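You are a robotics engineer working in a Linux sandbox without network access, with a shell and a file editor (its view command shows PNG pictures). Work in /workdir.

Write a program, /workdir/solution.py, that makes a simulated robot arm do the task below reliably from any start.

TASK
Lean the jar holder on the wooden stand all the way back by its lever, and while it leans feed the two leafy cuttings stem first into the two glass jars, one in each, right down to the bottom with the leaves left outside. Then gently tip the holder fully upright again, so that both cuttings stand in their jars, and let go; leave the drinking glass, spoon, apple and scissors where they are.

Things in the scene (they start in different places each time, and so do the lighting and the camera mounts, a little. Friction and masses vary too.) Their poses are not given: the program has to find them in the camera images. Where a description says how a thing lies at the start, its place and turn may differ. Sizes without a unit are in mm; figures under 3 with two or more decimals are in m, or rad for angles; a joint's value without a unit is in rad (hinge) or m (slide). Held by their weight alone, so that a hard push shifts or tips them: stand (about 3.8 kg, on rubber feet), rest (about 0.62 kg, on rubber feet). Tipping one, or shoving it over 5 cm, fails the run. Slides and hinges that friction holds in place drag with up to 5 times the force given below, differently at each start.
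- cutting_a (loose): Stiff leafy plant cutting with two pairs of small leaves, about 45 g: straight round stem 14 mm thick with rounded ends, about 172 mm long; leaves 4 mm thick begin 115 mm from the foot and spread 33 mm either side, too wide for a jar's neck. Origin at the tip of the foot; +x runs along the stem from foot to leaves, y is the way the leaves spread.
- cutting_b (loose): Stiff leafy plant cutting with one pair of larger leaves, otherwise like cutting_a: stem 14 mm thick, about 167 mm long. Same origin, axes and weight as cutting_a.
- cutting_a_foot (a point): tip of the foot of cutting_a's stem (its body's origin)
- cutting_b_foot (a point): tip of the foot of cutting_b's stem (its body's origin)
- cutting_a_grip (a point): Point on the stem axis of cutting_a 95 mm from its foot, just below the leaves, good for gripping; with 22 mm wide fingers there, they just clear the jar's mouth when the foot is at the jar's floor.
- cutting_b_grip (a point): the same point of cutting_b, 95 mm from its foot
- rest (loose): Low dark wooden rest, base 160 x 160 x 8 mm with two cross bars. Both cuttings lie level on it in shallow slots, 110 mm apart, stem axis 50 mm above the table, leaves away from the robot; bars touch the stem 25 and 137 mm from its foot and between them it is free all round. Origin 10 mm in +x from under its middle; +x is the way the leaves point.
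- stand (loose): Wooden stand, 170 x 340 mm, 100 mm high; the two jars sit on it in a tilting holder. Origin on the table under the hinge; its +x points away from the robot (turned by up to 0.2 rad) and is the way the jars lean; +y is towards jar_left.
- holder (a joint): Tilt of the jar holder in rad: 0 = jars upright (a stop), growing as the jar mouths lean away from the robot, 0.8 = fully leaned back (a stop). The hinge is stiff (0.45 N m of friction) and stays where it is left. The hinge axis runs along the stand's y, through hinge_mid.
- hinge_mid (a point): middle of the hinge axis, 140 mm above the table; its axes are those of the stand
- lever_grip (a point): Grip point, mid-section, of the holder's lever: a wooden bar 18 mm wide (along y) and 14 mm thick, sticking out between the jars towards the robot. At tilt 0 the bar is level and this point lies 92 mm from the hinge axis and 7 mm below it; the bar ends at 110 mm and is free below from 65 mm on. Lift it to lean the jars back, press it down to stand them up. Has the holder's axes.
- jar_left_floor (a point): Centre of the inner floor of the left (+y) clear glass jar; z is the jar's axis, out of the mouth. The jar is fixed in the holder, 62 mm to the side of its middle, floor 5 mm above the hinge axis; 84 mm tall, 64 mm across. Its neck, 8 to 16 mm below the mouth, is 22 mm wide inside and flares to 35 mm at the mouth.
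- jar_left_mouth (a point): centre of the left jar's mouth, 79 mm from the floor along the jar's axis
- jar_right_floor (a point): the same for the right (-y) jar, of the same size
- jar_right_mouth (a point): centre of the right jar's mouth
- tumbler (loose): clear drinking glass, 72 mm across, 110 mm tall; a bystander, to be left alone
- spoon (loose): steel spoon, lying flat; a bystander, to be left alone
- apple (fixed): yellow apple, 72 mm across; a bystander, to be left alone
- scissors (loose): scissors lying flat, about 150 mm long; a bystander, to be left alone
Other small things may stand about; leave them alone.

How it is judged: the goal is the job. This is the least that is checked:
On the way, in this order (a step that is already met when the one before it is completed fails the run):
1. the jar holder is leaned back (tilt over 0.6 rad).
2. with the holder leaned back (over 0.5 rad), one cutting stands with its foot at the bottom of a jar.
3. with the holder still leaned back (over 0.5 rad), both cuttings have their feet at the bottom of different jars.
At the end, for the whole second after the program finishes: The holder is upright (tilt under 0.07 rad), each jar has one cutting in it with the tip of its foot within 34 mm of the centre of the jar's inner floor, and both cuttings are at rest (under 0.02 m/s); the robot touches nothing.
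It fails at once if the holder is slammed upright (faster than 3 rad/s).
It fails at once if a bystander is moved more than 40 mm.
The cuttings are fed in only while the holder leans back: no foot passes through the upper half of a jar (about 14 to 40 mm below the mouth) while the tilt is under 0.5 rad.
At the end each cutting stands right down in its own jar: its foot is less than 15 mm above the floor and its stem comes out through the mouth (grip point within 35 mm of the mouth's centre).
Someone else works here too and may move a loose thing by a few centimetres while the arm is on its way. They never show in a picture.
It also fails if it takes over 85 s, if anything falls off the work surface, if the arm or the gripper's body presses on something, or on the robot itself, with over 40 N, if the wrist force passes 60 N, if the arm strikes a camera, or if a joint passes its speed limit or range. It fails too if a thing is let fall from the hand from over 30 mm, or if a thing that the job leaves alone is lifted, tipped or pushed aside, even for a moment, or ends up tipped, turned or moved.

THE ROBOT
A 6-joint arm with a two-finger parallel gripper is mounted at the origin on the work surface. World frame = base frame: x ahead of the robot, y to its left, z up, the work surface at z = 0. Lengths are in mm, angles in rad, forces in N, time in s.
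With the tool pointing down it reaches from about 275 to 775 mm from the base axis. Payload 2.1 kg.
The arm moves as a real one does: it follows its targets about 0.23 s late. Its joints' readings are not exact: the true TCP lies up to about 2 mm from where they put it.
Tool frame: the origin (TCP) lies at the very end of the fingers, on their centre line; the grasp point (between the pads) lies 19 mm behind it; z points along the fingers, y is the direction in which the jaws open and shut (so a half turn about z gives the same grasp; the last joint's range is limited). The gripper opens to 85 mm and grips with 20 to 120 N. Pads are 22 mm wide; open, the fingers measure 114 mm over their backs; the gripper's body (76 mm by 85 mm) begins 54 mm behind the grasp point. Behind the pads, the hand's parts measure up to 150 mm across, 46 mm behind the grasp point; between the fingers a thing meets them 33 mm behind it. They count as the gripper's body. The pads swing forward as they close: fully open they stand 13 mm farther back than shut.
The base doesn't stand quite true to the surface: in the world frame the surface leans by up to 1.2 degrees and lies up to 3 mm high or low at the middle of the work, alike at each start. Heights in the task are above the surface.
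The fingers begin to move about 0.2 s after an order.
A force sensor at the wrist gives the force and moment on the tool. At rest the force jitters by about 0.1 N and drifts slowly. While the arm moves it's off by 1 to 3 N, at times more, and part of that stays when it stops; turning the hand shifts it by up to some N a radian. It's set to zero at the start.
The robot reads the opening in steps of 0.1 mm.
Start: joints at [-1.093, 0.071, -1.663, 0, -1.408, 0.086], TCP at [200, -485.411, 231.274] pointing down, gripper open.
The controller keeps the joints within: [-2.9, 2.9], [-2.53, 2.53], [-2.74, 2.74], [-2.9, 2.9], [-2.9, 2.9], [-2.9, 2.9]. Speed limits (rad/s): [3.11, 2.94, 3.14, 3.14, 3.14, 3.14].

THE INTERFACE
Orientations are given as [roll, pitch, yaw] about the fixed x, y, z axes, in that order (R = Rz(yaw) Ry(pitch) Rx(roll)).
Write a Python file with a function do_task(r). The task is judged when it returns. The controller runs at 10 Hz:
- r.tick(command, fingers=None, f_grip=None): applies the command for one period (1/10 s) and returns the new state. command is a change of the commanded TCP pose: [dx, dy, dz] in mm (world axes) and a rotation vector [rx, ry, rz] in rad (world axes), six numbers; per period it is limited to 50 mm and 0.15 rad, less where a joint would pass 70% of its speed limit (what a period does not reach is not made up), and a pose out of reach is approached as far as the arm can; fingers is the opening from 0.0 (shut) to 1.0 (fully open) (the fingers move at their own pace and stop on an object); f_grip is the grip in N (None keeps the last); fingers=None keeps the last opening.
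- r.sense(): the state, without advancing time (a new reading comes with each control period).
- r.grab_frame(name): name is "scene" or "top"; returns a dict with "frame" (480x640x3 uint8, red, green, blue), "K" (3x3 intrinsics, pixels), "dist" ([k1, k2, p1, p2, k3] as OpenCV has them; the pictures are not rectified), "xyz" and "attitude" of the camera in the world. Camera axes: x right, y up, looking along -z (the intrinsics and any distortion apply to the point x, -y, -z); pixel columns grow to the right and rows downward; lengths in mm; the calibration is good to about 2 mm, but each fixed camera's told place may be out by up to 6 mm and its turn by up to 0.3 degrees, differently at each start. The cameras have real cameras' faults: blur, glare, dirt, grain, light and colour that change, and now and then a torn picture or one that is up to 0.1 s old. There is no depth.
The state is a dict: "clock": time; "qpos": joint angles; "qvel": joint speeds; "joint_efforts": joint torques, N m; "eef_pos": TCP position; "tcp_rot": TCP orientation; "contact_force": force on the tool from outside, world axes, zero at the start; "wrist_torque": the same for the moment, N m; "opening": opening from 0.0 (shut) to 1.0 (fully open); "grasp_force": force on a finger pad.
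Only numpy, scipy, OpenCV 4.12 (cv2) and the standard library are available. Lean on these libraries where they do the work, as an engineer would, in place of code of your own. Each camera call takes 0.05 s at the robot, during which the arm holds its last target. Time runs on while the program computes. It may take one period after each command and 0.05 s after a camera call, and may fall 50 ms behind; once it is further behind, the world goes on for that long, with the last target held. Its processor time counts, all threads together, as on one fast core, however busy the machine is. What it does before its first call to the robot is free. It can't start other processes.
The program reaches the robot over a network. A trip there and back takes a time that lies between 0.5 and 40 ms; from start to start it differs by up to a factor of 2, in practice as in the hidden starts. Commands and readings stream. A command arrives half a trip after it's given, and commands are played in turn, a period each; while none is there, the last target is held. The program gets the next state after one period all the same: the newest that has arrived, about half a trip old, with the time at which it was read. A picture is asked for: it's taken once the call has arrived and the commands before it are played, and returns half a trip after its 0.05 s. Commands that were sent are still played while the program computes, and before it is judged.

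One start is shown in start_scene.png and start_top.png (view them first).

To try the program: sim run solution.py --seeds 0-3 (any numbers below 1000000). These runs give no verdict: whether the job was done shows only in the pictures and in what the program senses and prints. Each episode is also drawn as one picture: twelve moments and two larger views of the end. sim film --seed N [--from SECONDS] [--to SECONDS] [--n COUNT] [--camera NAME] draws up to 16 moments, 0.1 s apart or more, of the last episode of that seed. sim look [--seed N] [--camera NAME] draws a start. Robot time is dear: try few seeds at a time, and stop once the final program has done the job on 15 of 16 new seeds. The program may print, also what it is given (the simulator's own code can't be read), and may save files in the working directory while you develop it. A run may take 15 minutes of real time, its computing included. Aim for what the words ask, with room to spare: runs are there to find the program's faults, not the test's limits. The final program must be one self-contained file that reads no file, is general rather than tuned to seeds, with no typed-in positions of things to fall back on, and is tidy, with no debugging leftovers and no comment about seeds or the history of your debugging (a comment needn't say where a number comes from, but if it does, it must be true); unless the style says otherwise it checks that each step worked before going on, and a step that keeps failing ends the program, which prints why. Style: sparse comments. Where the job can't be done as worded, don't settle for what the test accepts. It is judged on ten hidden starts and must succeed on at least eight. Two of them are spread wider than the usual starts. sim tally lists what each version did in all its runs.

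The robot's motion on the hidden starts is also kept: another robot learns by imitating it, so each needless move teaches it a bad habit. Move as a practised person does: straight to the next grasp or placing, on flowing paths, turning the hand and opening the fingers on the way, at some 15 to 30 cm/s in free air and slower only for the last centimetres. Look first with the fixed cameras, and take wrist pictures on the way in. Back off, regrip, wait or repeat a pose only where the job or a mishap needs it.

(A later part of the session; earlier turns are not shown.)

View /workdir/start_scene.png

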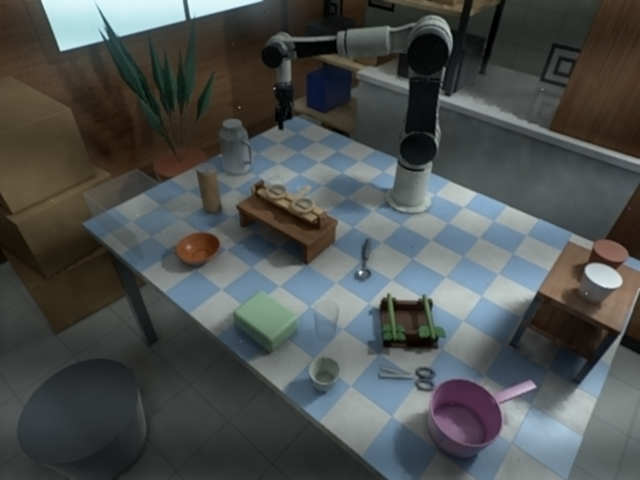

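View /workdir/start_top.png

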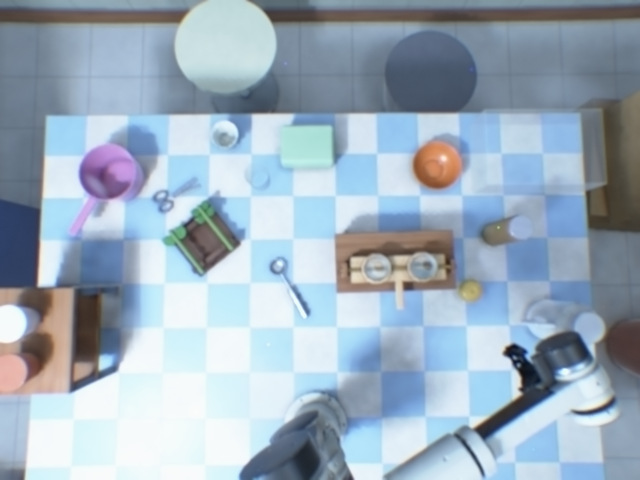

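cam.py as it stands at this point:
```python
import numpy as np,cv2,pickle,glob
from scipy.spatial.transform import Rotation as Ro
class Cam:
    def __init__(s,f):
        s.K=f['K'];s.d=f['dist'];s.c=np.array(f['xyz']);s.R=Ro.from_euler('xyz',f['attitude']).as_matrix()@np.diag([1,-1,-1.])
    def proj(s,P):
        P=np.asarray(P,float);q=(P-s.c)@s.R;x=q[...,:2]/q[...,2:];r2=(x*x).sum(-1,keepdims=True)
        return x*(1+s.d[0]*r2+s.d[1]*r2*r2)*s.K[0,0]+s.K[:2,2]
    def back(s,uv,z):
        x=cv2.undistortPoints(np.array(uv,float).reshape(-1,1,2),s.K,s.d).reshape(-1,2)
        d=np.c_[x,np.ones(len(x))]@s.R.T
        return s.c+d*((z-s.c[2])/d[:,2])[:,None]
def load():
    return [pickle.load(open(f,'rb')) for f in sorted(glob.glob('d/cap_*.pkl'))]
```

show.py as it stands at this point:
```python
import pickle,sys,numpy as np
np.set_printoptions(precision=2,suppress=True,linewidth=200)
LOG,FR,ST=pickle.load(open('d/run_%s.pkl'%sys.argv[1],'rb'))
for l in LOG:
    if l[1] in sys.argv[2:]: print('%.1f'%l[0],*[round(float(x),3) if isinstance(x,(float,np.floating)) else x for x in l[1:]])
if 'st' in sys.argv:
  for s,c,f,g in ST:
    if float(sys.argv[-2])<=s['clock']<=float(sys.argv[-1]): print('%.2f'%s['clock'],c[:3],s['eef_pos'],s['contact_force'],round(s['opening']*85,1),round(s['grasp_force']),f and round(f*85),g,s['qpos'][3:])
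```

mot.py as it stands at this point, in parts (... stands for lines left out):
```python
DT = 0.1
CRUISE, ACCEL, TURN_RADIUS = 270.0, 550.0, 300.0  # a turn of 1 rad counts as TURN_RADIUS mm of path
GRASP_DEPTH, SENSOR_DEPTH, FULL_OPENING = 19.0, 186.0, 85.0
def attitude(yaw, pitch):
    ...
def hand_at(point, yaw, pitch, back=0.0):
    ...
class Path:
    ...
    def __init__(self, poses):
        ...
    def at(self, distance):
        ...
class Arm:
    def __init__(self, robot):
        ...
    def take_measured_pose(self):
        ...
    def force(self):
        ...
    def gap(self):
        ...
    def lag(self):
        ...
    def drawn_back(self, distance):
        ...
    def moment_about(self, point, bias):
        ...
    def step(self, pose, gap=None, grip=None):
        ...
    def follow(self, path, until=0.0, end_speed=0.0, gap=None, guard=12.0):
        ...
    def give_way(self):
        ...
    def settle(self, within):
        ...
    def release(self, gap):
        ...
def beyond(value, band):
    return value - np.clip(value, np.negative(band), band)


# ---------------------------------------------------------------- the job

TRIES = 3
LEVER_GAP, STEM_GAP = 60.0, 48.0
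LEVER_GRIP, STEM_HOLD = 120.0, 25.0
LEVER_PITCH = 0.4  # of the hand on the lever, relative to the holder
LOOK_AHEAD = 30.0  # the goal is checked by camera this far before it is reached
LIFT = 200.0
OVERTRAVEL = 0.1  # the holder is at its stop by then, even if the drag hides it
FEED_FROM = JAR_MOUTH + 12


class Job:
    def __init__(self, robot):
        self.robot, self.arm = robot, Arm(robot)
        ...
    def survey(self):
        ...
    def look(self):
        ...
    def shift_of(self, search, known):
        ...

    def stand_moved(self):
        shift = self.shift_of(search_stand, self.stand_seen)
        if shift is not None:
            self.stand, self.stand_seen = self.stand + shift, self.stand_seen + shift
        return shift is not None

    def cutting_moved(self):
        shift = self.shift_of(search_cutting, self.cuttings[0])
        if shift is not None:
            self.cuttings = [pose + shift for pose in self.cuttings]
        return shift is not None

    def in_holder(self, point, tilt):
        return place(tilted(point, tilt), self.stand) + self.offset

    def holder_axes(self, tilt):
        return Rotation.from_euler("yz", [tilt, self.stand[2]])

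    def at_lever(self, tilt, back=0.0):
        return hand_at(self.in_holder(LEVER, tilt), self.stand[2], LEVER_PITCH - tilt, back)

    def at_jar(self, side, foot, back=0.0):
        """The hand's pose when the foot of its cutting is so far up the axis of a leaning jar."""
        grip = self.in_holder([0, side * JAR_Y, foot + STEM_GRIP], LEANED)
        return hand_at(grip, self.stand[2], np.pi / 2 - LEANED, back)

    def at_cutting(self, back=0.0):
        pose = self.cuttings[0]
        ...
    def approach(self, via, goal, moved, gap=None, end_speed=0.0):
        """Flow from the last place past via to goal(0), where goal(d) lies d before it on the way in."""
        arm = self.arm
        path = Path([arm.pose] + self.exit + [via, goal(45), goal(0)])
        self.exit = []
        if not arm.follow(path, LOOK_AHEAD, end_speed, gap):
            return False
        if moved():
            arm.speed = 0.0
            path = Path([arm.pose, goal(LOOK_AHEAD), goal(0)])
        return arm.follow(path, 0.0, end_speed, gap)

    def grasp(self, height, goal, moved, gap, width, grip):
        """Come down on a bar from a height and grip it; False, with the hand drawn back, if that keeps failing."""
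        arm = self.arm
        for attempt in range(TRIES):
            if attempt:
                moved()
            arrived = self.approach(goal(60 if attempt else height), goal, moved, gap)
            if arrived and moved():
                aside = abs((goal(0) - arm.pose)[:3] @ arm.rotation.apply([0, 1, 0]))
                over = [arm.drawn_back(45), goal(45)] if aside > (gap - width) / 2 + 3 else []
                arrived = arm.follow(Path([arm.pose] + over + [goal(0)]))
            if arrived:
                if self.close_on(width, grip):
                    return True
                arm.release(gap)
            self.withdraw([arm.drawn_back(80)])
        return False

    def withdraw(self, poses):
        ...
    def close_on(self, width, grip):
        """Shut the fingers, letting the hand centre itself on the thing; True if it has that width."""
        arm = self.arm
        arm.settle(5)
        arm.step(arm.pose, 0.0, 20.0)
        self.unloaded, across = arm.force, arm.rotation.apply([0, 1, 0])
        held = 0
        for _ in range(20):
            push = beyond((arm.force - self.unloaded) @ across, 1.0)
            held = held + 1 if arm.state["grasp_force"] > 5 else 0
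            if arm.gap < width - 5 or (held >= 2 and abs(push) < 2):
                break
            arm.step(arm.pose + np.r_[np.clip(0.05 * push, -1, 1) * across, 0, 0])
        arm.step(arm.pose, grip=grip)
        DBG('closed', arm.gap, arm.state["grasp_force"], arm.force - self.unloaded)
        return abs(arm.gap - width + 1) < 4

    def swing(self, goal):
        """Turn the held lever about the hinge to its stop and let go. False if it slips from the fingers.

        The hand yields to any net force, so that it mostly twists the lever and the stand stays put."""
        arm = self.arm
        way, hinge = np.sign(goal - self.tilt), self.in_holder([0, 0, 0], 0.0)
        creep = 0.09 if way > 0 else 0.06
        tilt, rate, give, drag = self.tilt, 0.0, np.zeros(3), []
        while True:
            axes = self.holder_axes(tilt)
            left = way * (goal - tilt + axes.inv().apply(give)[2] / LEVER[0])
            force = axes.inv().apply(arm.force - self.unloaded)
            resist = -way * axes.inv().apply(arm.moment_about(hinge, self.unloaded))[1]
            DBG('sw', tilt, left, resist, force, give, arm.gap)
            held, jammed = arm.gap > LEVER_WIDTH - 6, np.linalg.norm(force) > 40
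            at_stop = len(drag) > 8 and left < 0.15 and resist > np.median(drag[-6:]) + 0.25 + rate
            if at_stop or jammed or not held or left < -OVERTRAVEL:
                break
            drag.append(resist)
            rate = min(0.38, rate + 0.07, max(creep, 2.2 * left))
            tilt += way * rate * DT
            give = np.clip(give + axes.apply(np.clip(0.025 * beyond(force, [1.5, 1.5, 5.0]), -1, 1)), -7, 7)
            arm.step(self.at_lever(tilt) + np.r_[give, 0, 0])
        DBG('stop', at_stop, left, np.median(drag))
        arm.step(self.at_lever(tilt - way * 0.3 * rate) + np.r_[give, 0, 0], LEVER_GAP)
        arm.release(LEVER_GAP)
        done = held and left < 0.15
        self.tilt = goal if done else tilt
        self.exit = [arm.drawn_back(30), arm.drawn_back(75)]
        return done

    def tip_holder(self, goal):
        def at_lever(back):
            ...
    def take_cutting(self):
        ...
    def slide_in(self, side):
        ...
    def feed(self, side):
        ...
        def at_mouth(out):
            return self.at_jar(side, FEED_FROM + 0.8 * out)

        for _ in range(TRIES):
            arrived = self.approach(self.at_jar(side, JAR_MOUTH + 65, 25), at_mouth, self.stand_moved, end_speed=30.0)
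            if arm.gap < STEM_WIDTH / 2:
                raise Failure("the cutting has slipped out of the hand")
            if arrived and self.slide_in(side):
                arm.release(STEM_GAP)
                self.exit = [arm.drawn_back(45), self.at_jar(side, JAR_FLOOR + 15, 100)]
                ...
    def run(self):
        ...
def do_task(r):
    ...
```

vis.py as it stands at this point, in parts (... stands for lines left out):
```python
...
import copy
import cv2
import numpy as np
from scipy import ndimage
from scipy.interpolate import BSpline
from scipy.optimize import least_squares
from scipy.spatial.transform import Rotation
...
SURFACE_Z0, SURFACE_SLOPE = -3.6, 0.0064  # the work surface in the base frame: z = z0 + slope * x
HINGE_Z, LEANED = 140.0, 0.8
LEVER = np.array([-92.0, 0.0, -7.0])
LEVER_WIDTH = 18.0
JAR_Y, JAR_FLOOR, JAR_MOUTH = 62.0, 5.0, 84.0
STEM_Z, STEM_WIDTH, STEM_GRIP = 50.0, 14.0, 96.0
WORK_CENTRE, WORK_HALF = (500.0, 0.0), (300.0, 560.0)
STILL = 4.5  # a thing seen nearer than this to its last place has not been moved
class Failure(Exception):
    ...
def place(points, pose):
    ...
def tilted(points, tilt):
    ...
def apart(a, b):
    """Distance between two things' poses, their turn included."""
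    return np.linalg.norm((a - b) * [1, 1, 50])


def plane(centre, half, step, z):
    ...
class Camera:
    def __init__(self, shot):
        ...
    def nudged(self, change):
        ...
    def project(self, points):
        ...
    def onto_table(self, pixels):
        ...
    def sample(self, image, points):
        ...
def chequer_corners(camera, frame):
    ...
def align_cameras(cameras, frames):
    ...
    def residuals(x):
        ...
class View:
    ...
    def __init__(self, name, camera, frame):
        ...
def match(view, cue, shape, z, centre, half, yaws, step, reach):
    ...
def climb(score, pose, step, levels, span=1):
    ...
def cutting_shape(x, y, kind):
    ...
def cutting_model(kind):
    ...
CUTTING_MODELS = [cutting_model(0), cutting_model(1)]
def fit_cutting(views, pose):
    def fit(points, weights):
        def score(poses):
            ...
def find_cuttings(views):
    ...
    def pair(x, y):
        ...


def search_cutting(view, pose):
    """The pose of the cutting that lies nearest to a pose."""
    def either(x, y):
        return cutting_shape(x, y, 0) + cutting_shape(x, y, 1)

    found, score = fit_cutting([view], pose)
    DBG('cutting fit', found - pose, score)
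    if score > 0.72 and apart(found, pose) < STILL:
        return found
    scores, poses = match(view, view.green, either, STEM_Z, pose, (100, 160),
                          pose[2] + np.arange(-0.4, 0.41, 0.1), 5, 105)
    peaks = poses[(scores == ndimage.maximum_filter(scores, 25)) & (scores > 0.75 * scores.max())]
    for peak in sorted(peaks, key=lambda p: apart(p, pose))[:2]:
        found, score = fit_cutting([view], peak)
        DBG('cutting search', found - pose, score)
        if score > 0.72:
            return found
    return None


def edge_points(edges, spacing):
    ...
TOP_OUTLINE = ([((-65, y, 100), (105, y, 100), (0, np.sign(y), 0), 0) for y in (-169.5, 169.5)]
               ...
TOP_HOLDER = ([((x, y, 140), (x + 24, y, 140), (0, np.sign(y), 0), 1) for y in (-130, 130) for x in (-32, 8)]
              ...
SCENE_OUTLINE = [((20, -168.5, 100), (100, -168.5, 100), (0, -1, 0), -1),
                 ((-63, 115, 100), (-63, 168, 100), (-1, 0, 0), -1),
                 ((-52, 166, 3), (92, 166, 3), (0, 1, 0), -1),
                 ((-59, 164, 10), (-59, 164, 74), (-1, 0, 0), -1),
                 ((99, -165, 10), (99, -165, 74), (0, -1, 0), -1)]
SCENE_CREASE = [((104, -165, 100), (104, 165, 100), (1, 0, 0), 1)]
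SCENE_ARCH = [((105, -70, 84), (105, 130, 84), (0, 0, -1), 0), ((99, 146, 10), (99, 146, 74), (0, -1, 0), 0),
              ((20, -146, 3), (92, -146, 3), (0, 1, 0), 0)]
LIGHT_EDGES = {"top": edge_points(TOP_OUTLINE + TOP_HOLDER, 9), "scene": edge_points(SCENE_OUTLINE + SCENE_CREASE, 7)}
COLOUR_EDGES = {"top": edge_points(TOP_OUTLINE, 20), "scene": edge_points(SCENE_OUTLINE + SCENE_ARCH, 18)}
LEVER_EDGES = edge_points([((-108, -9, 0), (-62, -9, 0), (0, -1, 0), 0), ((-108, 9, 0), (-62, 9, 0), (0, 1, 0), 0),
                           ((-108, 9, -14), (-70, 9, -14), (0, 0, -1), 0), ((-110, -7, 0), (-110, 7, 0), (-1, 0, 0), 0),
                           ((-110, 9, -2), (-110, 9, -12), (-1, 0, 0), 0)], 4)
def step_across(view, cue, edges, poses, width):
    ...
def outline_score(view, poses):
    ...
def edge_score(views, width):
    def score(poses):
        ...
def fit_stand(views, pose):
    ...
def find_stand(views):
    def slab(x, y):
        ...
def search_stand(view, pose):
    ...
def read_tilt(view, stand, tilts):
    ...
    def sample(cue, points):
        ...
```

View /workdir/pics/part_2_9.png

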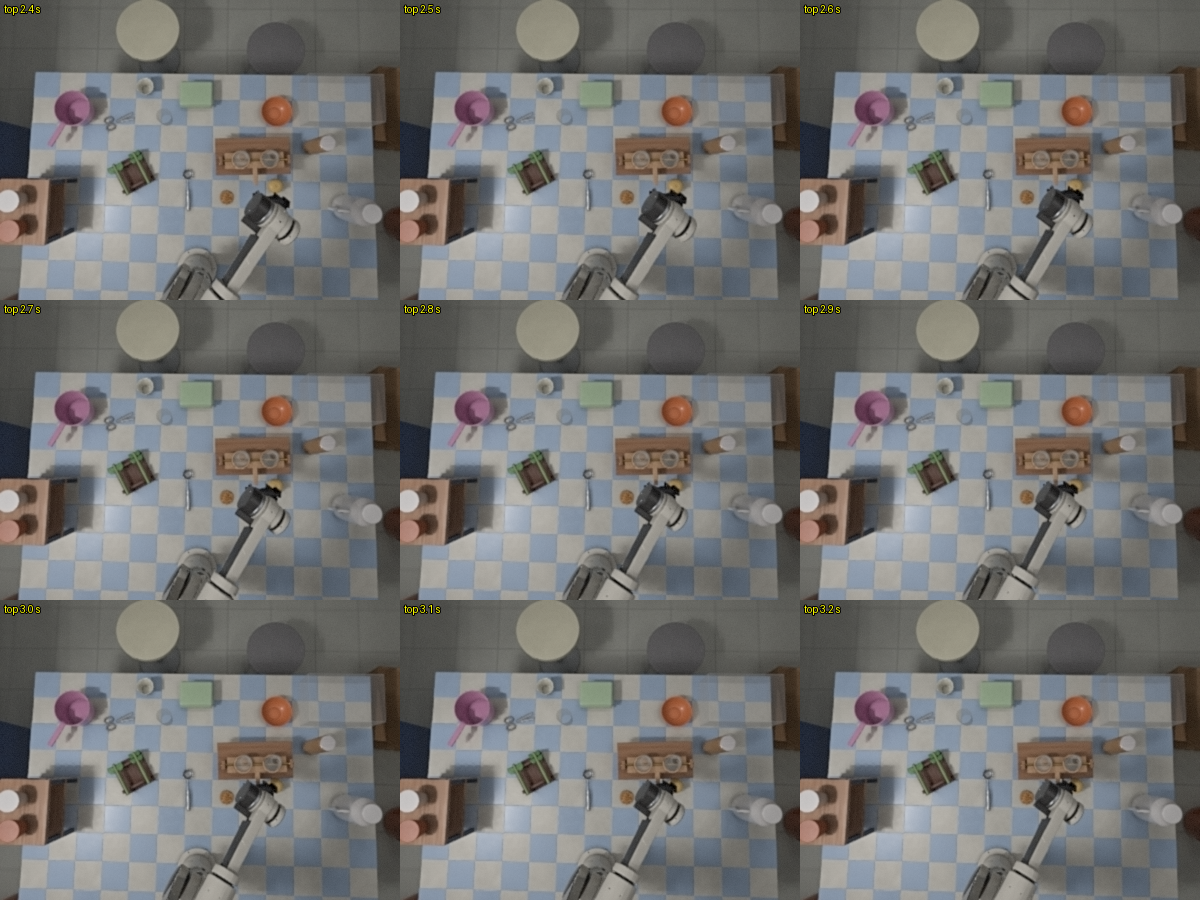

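```bash
cd /workdir; python3 - <<'E'
s=open('mot.py').read()
def rep(a,b):
    global s
    assert a in s,a
    s=s.replace(a,b)
rep("LEVER_GAP, STEM_GAP = 60.0, 48.0","LEVER_GAP, STEM_GAP, RELEASE_GAP = 80.0, 56.0, 48.0")
rep("np.r_[give, 0, 0], LEVER_GAP)\n        arm.release(LEVER_GAP)","np.r_[give, 0, 0], RELEASE_GAP)\n        arm.release(RELEASE_GAP)")
rep("arm.release(STEM_GAP)\n                self.exit","arm.release(RELEASE_GAP)\n                self.exit")
rep("abs(push) < 2)","abs(push) < 3.5)")
rep("np.clip(0.05 * push, -1, 1)","np.clip(0.08 * push, -1.5, 1.5)")
rep("max(creep, 2.2 * left)","max(creep, 2.2 * (left + 0.015))")
rep("OVERTRAVEL = 0.1 ","OVERTRAVEL = 0.12 ")
open('mot.py','w').write(s)
from cam import *
for k,d in enumerate(load()):
    for n in('top','scene'):
        F=np.array([x['frame'].mean(2) for x in d[n]]);F/=F.mean((1,2),keepdims=True);m=np.median(F,0)
        for i,f in enumerate(F):
            e=abs(cv2.blur(f-m,(3,3))).mean(1)
            if e.max()>3*np.median(e)+.01: print(k,n,i,np.nonzero(e>.5*e.max())[0][[0,-1]],e.max().round(3),np.median(e).round(3))
E
cat > inj1.py <<'E'

_feed=Job.feed;_take=Job.take_cutting
def feed(self,side):
    d=self.holder_axes(LEANED).apply([0,7,0] if side<0 else [-8,0,0]);o=self.offset.copy();self.offset=o+d
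    _feed(self,side);self.offset=o
def take(self):
    self.cuttings=[p+[22,-26,.1] for p in self.cuttings];_take(self)
Job.feed=feed;Job.take_cutting=take
E
cat > inj2.py <<'E'

_feed=Job.feed
def feed(self,side):
    d=self.holder_axes(LEANED).apply([7,-6,0] if side<0 else [0,-14,0]);o=self.offset.copy();self.offset=o+d
    if side<0: self.stand=self.stand+[20,25,.05];self.stand_seen=self.stand_seen+[20,25,.05]
    _feed(self,side);self.offset=o
Job.feed=feed
E
cat vis.py mot.py inj1.py devtail.py > dev1.py; cat vis.py mot.py inj2.py devtail.py > dev2.py; sim run dev1.py --seeds 2 | grep -v ' fit '; sim run dev2.py --seeds 3 | grep -v ' fit '; python3 show.py 428853 in; python3 show.py 457544 in
```

```text
0 scene 5 [ 0 48] 0.079 0.017
3 scene 1 [ 31 469] 0.079 0.017
3 scene 5 [ 34 474] 0.07 0.018
5 top 0 [131 423] 0.044 0.009
7 top 0 [ 13 472] 0.094 0.013
7 top 1 [  0 445] 0.1 0.021
9 top 1 [ 33 400] 0.091 0.001
11 top 1 [ 38 479] 0.067 0.014
11 top 2 [ 11 469] 0.057 0.009
11 scene 0 [  9 452] 0.032 0.005
11 scene 2 [ 25 465] 0.032 0.005
seed 2: ran (28.37 s, 0.52 s of it while the program computed)
  peaks (forces smoothed over 0.04 s; joint_speed as a share of its limit): {'wrist_N': 9.83, 'joint_speed': 0.27}; upsets: ['stand was moved 19 mm at 3.4 s']
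  printed:
    Stopped: cannot get hold of a cutting
    key 428853
    0.0 survey [ 600.16 -171.49    0.03] [ 1.36  1.17 -0.  ] 0.12 [458.49 326.39   0.07] [450.7  435.7    0.06]
    3.3 seen [ 0.16 -0.3  -0.  ]
    3.9 seen [17.17 -8.7  -0.  ]
    3.9 seen [17.17 -8.7  -0.  ]
    5.6 closed 15.97 117.01 [-2.68 -2.36  2.69]
    5.6 offset [ 0.01 -0.29  0.  ]
    8.3 stop True -0.02 0.65
    11.5 cutting search [-20.48  26.37  -0.08] 0.89
    11.5 seen [-20.48  26.37  -0.08]
    11.5 cutting search [-16.59  11.07   0.28] 0.75
    11.5 seen [-16.59  11.07   0.28]
    11.5 cutting search [-16.43  11.07   0.28] 0.76
    11.5 seen [-16.43  11.07   0.28]
    12.9 cutting search [ 14.03 -17.08   0.47] 0.77
    12.9 seen [ 14.03 -17.08   0.47]
    12.9 cutting search [ 14.68 -17.57   0.49] 0.77
    12.9 seen [ 14.68 -17.57   0.49]
    15.0 closed 52.72 20.24 [-0.29  0.07  6.3 ]
    16.2 cutting search [ 28.18 -21.31   0.52] 0.74
    16.2 seen [ 28.18 -21.31   0.52]
    16.2 cutting search [ 28.44 -21.54   0.52] 0.74
    16.2 seen [ 28.44 -21.54   0.52]
    17.4 cutting search [24.56  3.    0.51] 0.77
    17.4 seen [24.56  3.    0.51]
    17.4 cutting search [25.03  3.    0.52] 0.77
    17.4 seen [25.03  3.    0.52]
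    19.0 cutting search [11.6   8.53  0.32] 0.76
    19.0 seen [11.6   8.53  0.32]
    19.0 cutting search [12.95 10.45  0.37] 0.75
    19.0 seen [12.95 10.45  0.37]
    19.0 cutting search [13.18 10.84  0.37] 0.75
    19.0 seen [13.18 10.84  0.37]
    21.2 closed 3.51 17.3 [-0.32 -0.09  0.02]
    22.6 cutting search [-17.24  -1.08  -0.22] 0.76
    22.6 seen [-17.24  -1.08  -0.22]
    22.6 cutting search [-16.59  -0.85  -0.19] 0.74
    22.6 seen [-16.59  -0.85  -0.19]
    23.5 cutting search [-3.98  0.19 -0.11] 0.77
    23.5 seen [-3.98  0.19 -0.11]
    23.5 cutting search [-5.87  0.19 -0.13] 0.79
    23.5 seen [-5.87  0.19 -0.13]
    23.5 cutting search [-6.11  0.21 -0.13] 0.79
    23.5 seen [-6.11  0.21 -0.13]
    24.7 seen [0.88 0.   0.04]
    25.5 closed 44.3 22.06 [1.24 0.67 4.75]
seed 2 drawn, picture: /workdir/pics/film_27_2.png
1 run
seed 3: ran (41.88 s, 0.88 s of it while the program computed)
  peaks (forces smoothed over 0.04 s; joint_speed as a share of its limit): {'wrist_N': 22.83, 'joint_speed': 0.36}; upsets: ['stand was moved 25 mm at 3.3 s']
  printed:
    key 457544
    0.0 survey [576.17 -85.11  -0.1 ] [ 1.36  1.07 -0.  ] 0.12 [465.92 287.32  -0.12] [478.49 396.81  -0.12]
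    3.9 seen [-12.82  21.     0.01]
    3.9 seen [-12.69  21.     0.01]
    4.8 seen [0. 0. 0.]
    5.9 closed 15.87 116.91 [-6.69  1.24 10.11]
    5.9 offset [0. 0. 0.]
    8.7 stop True -0.03 1.12
    11.4 seen [ 1.21 -1.13  0.03]
    12.1 seen [ 0.82 -0.16  0.01]
    13.1 closed 12.99 24.3 [-0.47  0.31  2.35]
    16.1 seen [-19.32 -25.03  -0.05]
    16.1 seen [-19.48 -25.07  -0.05]
    19.9 foot 3.04 [0. 0. 0.]
    23.5 seen [ 0.23 -0.26  0.02]
    24.2 seen [-0.49 -0.49  0.02]
    25.2 closed 12.99 24.3 [-0.04 -0.02  2.08]
    28.3 seen [1.16 0.   0.01]
    31.6 foot 3.16 [ 0.13  1.31 -0.  ]
    34.2 seen [1.44 0.64 0.01]
    34.9 seen [1.44 0.61 0.01]
    35.9 closed 15.76 117.54 [ 1.87 -0.02  3.55]
    35.9 offset [0. 0. 0.]
    39.1 stop True -0.02 1.27
seed 3 drawn, picture: /workdir/pics/film_28_3.png
1 run
17.0 in 96.0 109.442 [0. 0. 0.] [0. 0. 0.] 12.993
17.1 in 92.0 102.779 [0.26 0.19 0.08] [0. 0. 0.] 12.993
17.2 in 88.0 98.693 [ 0.53 -0.17  0.03] [0. 0. 0.] 12.993
17.3 in 84.0 94.668 [ 0.65 -0.03 -0.43] [0. 0. 0.] 12.993
17.4 in 80.0 90.544 [ 0.06 -0.25 -0.29] [0. 0. 0.] 12.993
17.5 in 76.0 86.601 [ 0.31  0.   -0.48] [0. 0. 0.] 12.993
17.6 in 72.0 82.688 [-0.6   0.35 -0.02] [0. 0. 0.] 12.993
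17.7 in 68.0 78.732 [0.18 0.46 0.71] [0. 0. 0.] 12.993
17.8 in 64.0 74.715 [-0.37  0.31 -0.2 ] [0. 0. 0.] 12.993
17.9 in 59.5 70.713 [-0.1  -0.15 -0.9 ] [0. 0. 0.] 12.993
18.0 in 53.875 66.659 [ 0.18 -0.47  0.24] [0. 0. 0.] 12.993
18.1 in 46.844 62.21 [-0.03 -0.49 -0.43] [0. 0. 0.] 12.993
18.2 in 39.344 56.996 [ 0.34 -0.1   0.98] [0. 0. 0.] 12.993
18.3 in 31.844 50.777 [-0.37  0.81  0.6 ] [0. 0. 0.] 12.993
18.4 in 24.344 43.864 [-0.58  0.06 -0.36] [0. 0. 0.] 12.993
18.5 in 18.515 36.67 [ 0.33 -0.    0.88] [0. 0. 0.] 12.993
18.6 in 14.408 29.499 [ 0.46  0.34 -0.11] [0. 0. 0.] 12.993
18.7 in 11.515 23.243 [ 0.32  0.13 -1.16] [0. 0. 0.] 12.993
18.8 in 9.476 18.266 [-0.01 -0.15 -0.48] [0. 0. 0.] 12.993
18.9 in 8.04 14.475 [0.16 0.08 0.38] [0. 0. 0.] 12.993
19.0 in 7.028 11.678 [-0.15 -0.2  -0.04] [0. 0. 0.] 12.993
19.1 in 6.028 9.639 [-0.1  -0.15 -0.06] [0. 0. 0.] 12.993
19.2 in 5.028 8.135 [ 0.12 -0.15  0.25] [0. 0. 0.] 12.993
19.3 in 4.028 6.91 [ 0.15 -0.33  0.11] [0. 0. 0.] 12.993
19.4 in 3.028 5.803 [-0.15 -0.4   0.15] [0. 0. 0.] 12.993
19.5 in 2.028 4.754 [ 0.23 -0.57  0.21] [0. 0. 0.] 12.993
19.6 in 1.028 3.74 [-0.33 -0.18  0.17] [0. 0. 0.] 12.993
19.7 in 0.028 3.204 [-0.04 -0.04  2.45] [0. 0. 0.] 12.993
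19.8 in -0.972 3.042 [-0.1  -0.02  5.66] [0. 0. 0.] 12.993
28.7 in 96.0 110.976 [0. 0. 0.] [0. 0. 0.] 12.993
28.8 in 92.0 104.266 [-0.75 -0.59  0.39] [0. 0. 0.] 12.993
28.9 in 88.0 99.64 [0.08 0.01 0.39] [0. 0. 0.] 12.993
29.0 in 84.0 95.308 [ 0.24 -0.45  0.34] [0. 0. 0.] 12.993
29.1 in 80.0 90.97 [ 0.06 -0.23  0.3 ] [0. 0. 0.] 12.993
29.2 in 76.0 86.843 [ 0.03 -0.39 -0.57] [0. 0. 0.] 12.993
29.3 in 72.0 82.797 [-0.71 -0.14  0.61] [0. 0. 0.] 12.993
29.4 in 68.0 78.79 [-0.51  1.    1.02] [0. 0. 0.] 12.993
29.5 in 64.0 75.05 [-0.    2.08 -0.28] [0. 0. 0.] 12.993
29.6 in 59.5 70.874 [ 0.19  2.42 -0.23] [ 0.01  0.12 -0.  ] 12.993
29.7 in 53.875 66.778 [0.35 2.59 0.06] [ 0.03  0.3  -0.  ] 12.993
29.8 in 46.844 62.32 [ 0.18  3.03 -0.09] [ 0.05  0.52 -0.  ] 12.993
29.9 in 39.344 57.081 [0.68 2.09 0.94] [ 0.08  0.82 -0.  ] 12.993
30.0 in 31.844 50.837 [-0.2   2.16  0.31] [ 0.09  0.94 -0.  ] 12.993
30.1 in 24.344 43.897 [0.02 2.6  0.24] [ 0.11  1.07 -0.  ] 12.993
30.2 in 18.515 36.659 [-0.14  1.6  -0.11] [ 0.13  1.29 -0.  ] 12.993
30.3 in 14.408 29.483 [-0.22  0.84 -0.41] [ 0.13  1.31 -0.  ] 12.993
30.4 in 11.515 23.181 [-0.37  0.08  0.13] [ 0.13  1.31 -0.  ] 12.993
30.5 in 9.476 18.174 [ 0.67  0.34 -0.79] [ 0.13  1.31 -0.  ] 12.993
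30.6 in 8.04 14.394 [-0.36 -0.39  0.29] [ 0.13  1.31 -0.  ] 12.993
30.7 in 7.028 11.611 [-0.17  0.07  0.44] [ 0.13  1.31 -0.  ] 12.993
30.8 in 6.028 9.602 [-0.1  -0.06  0.17] [ 0.13  1.31 -0.  ] 12.993
30.9 in 5.028 8.109 [-0.01 -0.45  0.27] [ 0.13  1.31 -0.  ] 12.993
31.0 in 4.028 6.876 [ 0.23 -0.42  0.29] [ 0.13  1.31 -0.  ] 12.993
31.1 in 3.028 5.785 [ 0.14 -0.79  0.11] [ 0.13  1.31 -0.  ] 12.993
31.2 in 2.028 4.728 [-0.08 -0.44  0.28] [ 0.13  1.31 -0.  ] 12.993
31.3 in 1.028 3.706 [ 0.15 -0.73  0.3 ] [ 0.13  1.31 -0.  ] 12.993
31.4 in 0.028 3.33 [ 0.01 -1.06  3.04] [ 0.13  1.31 -0.  ] 12.993
31.5 in -0.864 3.157 [ 0.13 -1.14  6.28] [ 0.13  1.31 -0.  ] 12.993
```

```bash
cd /workdir; cat > m4.py <<'E'
from vis import *
import pickle,sys
np.set_printoptions(precision=2,suppress=True,linewidth=200)
N=('top','scene')
LOG,FR,ST=pickle.load(open('d/run_%s.pkl'%sys.argv[1],'rb'));fr=[f[2]['frame'] for f in FR[:2]]
cams=dict(zip(N,align_cameras([Camera(f[2]) for f in FR[:2]],fr)));V=lambda i:View(FR[i][1],cams[FR[i][1]],FR[i][2]['frame'])
st=find_stand([V(-2),V(-1)]);print(st);H=Rotation.from_euler('yz',[.8,st[2]]).inv();h=place([0,0,140],st)
for t in [l[0] for l in LOG if l[1]=='foot']:
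  for s,*_ in ST:
    if any(abs(s['clock']-t+d)<.05 for d in(0,1.5,2.3)):
        e=Rotation.from_euler('xyz',s['tcp_rot']);print(round(s['clock'],1),H.apply(s['eef_pos']-e.apply([0,0,19])-h),H.apply(e.apply([1,0,0])),s['contact_force'])
E
python3 m4.py 457544; python3 m4.py 427255;python3 m4.py 415850
```

View /workdir/pics/film_28_3.png

```text
[564.06 -63.83  -0.1 ]
17.6 [  6.11 -67.76 178.85] [-0.  0.  1.] [-0.66  0.29 -0.51]
18.4 [  6.31 -68.   140.03] [-0.  0.  1.] [-0.84  0.24 -0.39]
19.9 [  6.07 -68.22  98.98] [-0.  0.  1.] [5.88 0.   5.42]
29.3 [ -1.39  48.06 178.67] [-0.  0.  1.] [-0.38  0.04 -0.07]
30.1 [ -1.1   48.56 139.77] [-0.  0.  1.] [ 0.25  2.99 -0.24]
31.6 [-1.39 49.48 98.79] [-0.  0.  1.] [ 6.41 -0.98  6.05]
[ 574.33 -210.11   -0.07]
16.1 [ -2.41 -61.66 196.21] [-0.  0.  1.] [ 0.85 -1.3  -0.01]
16.9 [ -1.44 -62.21 161.96] [-0.  0.  1.] [ 0.78 -0.74 -0.43]
18.4 [ -1.38 -62.37 101.66] [-0.  0.  1.] [ 5.28 -0.77  3.73]
27.8 [ -2.02  62.16 190.95] [-0.  0.  1.] [ 0.63 -1.04 -0.58]
28.6 [ -1.36  61.81 157.52] [-0.  0.  1.] [ 0.54 -0.46 -0.94]
30.1 [ -1.52  61.64 101.44] [-0.  0.  1.] [ 7.43 -0.73  5.43]
[ 594.89 -207.     -0.21]
17.4 [ -1.35 -62.57 186.23] [-0. -0.  1.] [-1.25  0.1  -0.46]
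18.2 [ -0.93 -62.64 151.92] [-0. -0.  1.] [-0.91  0.52 -0.12]
19.7 [ -1.1  -62.77 100.18] [-0. -0.  1.] [4.39 0.04 4.27]
30.2 [ -1.58  61.46 186.78] [-0. -0.  1.] [-1.11  0.01 -0.66]
31.0 [ -0.98  61.26 152.08] [-0. -0.  1.] [-1.03  0.49 -1.34]
32.5 [ -1.23  61.48 100.63] [-0. -0.  1.] [ 4.63 -0.47  5.14]
```

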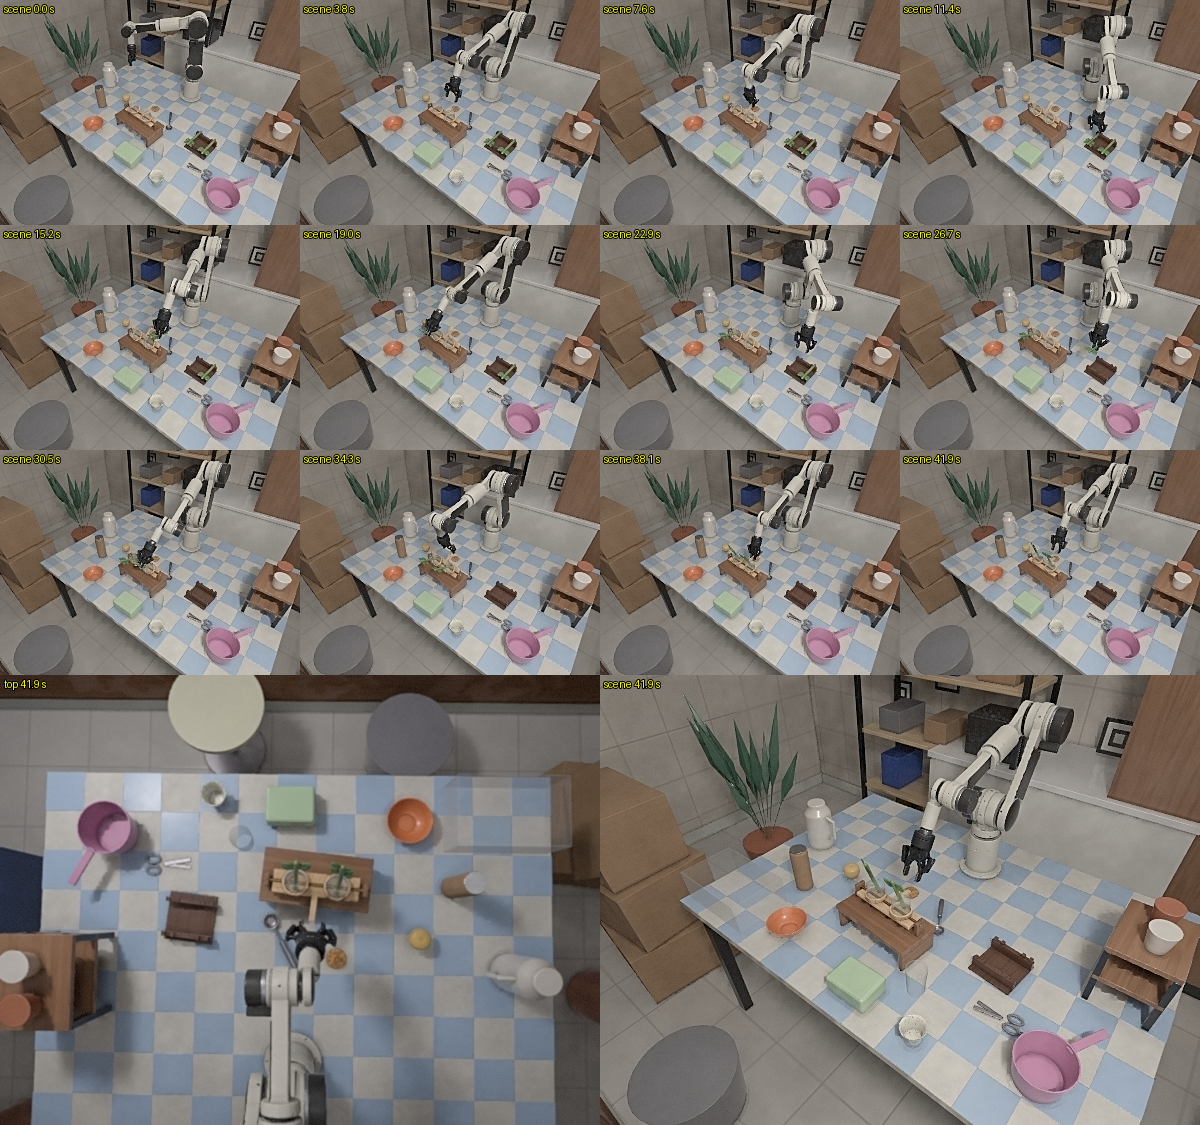

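```bash
cd /workdir; python3 - <<'E'
s=open('vis.py').read()
def rep(a,b):
    global s
    assert a in s,a
    s=s.replace(a,b)
rep('''    found, score = fit_cutting([view], pose)
    DBG('cutting fit', found - pose, score)
    if score > 0.72 and apart(found, pose) < STILL:
        return found
''','')
rep("        if score > 0.72:\n","        if score > 0.8:\n")
rep("[1, 1, 50]","[1, 1, 40]")
open('vis.py','w').write(s)
s=open('mot.py').read()
a=s.index('    def cutting_moved');b=s.index('    def in_holder')
s=s[:a]+'''    def cutting_moved(self):
        """If the next cutting is not in its place, lift the hand out of the camera's way and find it again."""
        old = self.cuttings[0]
        for _ in range(2):
            seen, score = fit_cutting([self.look()], old)
            DBG('cutting', seen - old, score)
            if score > 0.72 and apart(seen, old) < 6.5:
                return False
        self.withdraw([self.at_cutting(CLEAR_VIEW)])
        self.arm.settle(10)
        shift = self.shift_of(search_cutting, old)
        if shift is not None:
            self.cuttings = [np.r_[place(np.r_[(pose - old)[:2], 0], np.r_[old[:2], 0] + shift)[:2], pose[2] + shift[2]]
                             for pose in self.cuttings]
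        return True

'''+s[b:]
rep("LIFT = 200.0\n","LIFT, CLEAR_VIEW = 200.0, 140.0\n")
rep('''            if attempt:
                moved()
            arrived = self.approach(goal(60 if attempt else height), goal, moved, gap)
            if arrived and moved():
                aside = abs((goal(0) - arm.pose)[:3] @ arm.rotation.apply([0, 1, 0]))
                over = [arm.drawn_back(45), goal(45)] if aside > (gap - width) / 2 + 3 else []
                arrived = arm.follow(Path([arm.pose] + over + [goal(0)]))
''','''            if attempt:
                moved()
            arrived = self.approach(goal(70 if attempt else height), goal, moved, gap)
            if arrived and moved():
                _, aside, below = arm.rotation.inv().apply((goal(0) - arm.pose)[:3])
                if below > 50:
                    over = [goal(below / 2), goal(45)]
                else:
                    over = [arm.drawn_back(45), goal(45)] if abs(aside) > (gap - width) / 2 + 3 else []
                arrived = arm.follow(Path([arm.pose] + over + [goal(0)]))
''')
rep("Path([arm.pose, goal(LOOK_AHEAD), goal(0)])","Path([arm.pose, goal(LOOK_AHEAD + 5), goal(LOOK_AHEAD - 5), goal(0)])")
rep("self.withdraw([arm.drawn_back(80)])","self.withdraw([arm.drawn_back(100)])")
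open('mot.py','w').write(s)
E
cat > tsv.py <<'E'
import vis
from vis import *
from cam import load
vis.DBG=lambda *a:0
np.set_printoptions(precision=2,suppress=True,linewidth=190)
N=('top','scene');out=[]
for d in load():
    R=[]
    for i in range(len(d['top'])):
        fr=[d[n][i]['frame'] for n in N];cams=align_cameras([Camera(d[n][0]) for n in N],fr)
        V=[View(*a) for a in zip(N,cams,fr)];st=find_stand(V);cu=find_cuttings(V)
        sc=search_cutting(V[1],cu[0]+[25,-25,.15])
        R.append(np.r_[st,read_tilt(V[1],st,np.arange(0,.45,.01)),cu[0],cu[1],(fit_stand(V[1:],st)[0]-st)[:2],(sc-cu[0])[:2]])
    R=np.array(R);print(np.ptp(R,axis=0)[:12],abs(R[:,12:]).max())
D=load();
for k,n,i in((7,'top',0),(9,'top',1),(3,'scene',1),(0,'scene',5)): out.append(D[k][n][i]['frame'][...,::-1])
cv2.imwrite('d/ov.png',np.vstack([np.hstack(out[:2]),np.hstack(out[2:])]))
E
python3 tsv.py; cat vis.py mot.py inj1.py devtail.py > dev1.py; sim run dev1.py --seeds 2 | grep -v ' fit '
```

View /workdir/d/ov.png

```text
[0.81 1.36 0.   0.02 1.06 0.72 0.   0.92 1.21 0.01 0.48 0.45] 1.6800000000000068
[0.3  0.48 0.   0.01 0.51 0.67 0.   0.29 0.23 0.01 0.36 0.46] 0.8652800000000127
[0.6  0.49 0.   0.01 0.79 0.97 0.01 0.82 0.61 0.   0.49 0.51] 0.8652799999999274
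[0.48 1.07 0.   0.06 1.05 0.92 0.   0.98 0.88 0.01 0.48 1.12] 1.2732799999999997
[0.08 0.29 0.   0.01 0.23 0.26 0.   0.   0.26 0.   0.3  0.93] 0.5555200000000582
[0.32 0.26 0.   0.01 0.49 0.37 0.   0.29 0.65 0.   0.11 0.3 ] 96.58528000000001
[0.62 0.46 0.   0.   0.48 0.24 0.   0.39 0.24 0.   0.46 0.93] 0.588799999999992
[0.99 0.33 0.   0.01 0.85 0.71 0.   0.59 0.32 0.   0.29 0.29] 0.545280000000048
[0.49 0.47 0.   0.01 0.39 0.34 0.01 0.72 0.23 0.01 0.48 0.48] 0.43327999999999633
[4.24 1.4  0.   0.   3.31 1.04 0.   3.45 1.03 0.   0.36 0.59] 1.2207999999998265
[1.24 0.95 0.   0.01 1.04 1.11 0.01 0.72 0.92 0.01 0.2  0.38] 0.7087999999999965
[0.53 0.55 0.   0.03 0.23 0.21 0.   0.49 0.39 0.   0.48 0.15] 0.8652800000000127
seed 2: ran (46.12 s, 0.07 s of it while the program computed)
  peaks (forces smoothed over 0.04 s; joint_speed as a share of its limit): {'wrist_N': 22.98, 'joint_speed': 0.35}; upsets: ['stand was moved 19 mm at 3.1 s']
  printed:
    key 428853
    0.0 survey [ 600.16 -171.49    0.03] [ 1.36  1.17 -0.  ] 0.12 [458.49 326.39   0.07] [450.7  435.7    0.06]
    2.9 seen [ 0.16 -0.3  -0.  ]
    3.6 seen [17.17 -8.36  0.  ]
    3.6 seen [17.17 -8.53  0.  ]
    5.3 closed 15.97 117.01 [-2.16 -2.34  2.16]
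    5.3 offset [ 0.01 -0.32  0.  ]
    8.0 stop True -0.02 0.61
    11.2 cutting [-7.15  7.15  0.12] 0.56
    11.2 cutting [-7.15  7.15  0.12] 0.56
    12.4 cutting search [-20.75  26.11  -0.09] 0.91
    12.4 seen [-20.75  26.11  -0.09]
    12.4 cutting search [-21.04  26.11  -0.09] 0.91
    12.4 seen [-21.04  26.11  -0.09]
    14.0 cutting [ 0.43 -1.37  0.03] 0.86
    15.0 closed 12.99 24.29 [-0.24 -0.77  2.8 ]
    18.5 seen [ 0.19  0.68 -0.01]
    21.5 foot 7.1 [0. 0. 0.]
    25.5 cutting [-7.15  7.15  0.12] 0.37
    25.5 cutting [-7.15  7.15  0.12] 0.37
    26.7 cutting search [-32.32  25.39  -0.11] 0.94
    26.7 seen [-32.32  25.39  -0.11]
    26.7 cutting search [-32.09  25.26  -0.11] 0.94
    26.7 seen [-32.09  25.26  -0.11]
    28.3 cutting [ 0.   -0.82  0.  ] 0.87
    29.3 closed 12.99 24.3 [-0.25 -0.04  2.42]
    32.8 seen [-0.36 -0.76 -0.01]
    35.8 foot 5.79 [0. 0. 0.]
    38.4 seen [ 0.12 -0.19 -0.01]
    39.0 seen [-0.13 -0.03 -0.01]
    40.0 closed 15.87 117.73 [ 1.03 -0.96  0.73]
    40.0 offset [ 0.01 -0.32  0.  ]
    43.3 stop True -0.03 0.71
seed 2 drawn, picture: /workdir/pics/film_29_2.png
1 run
```

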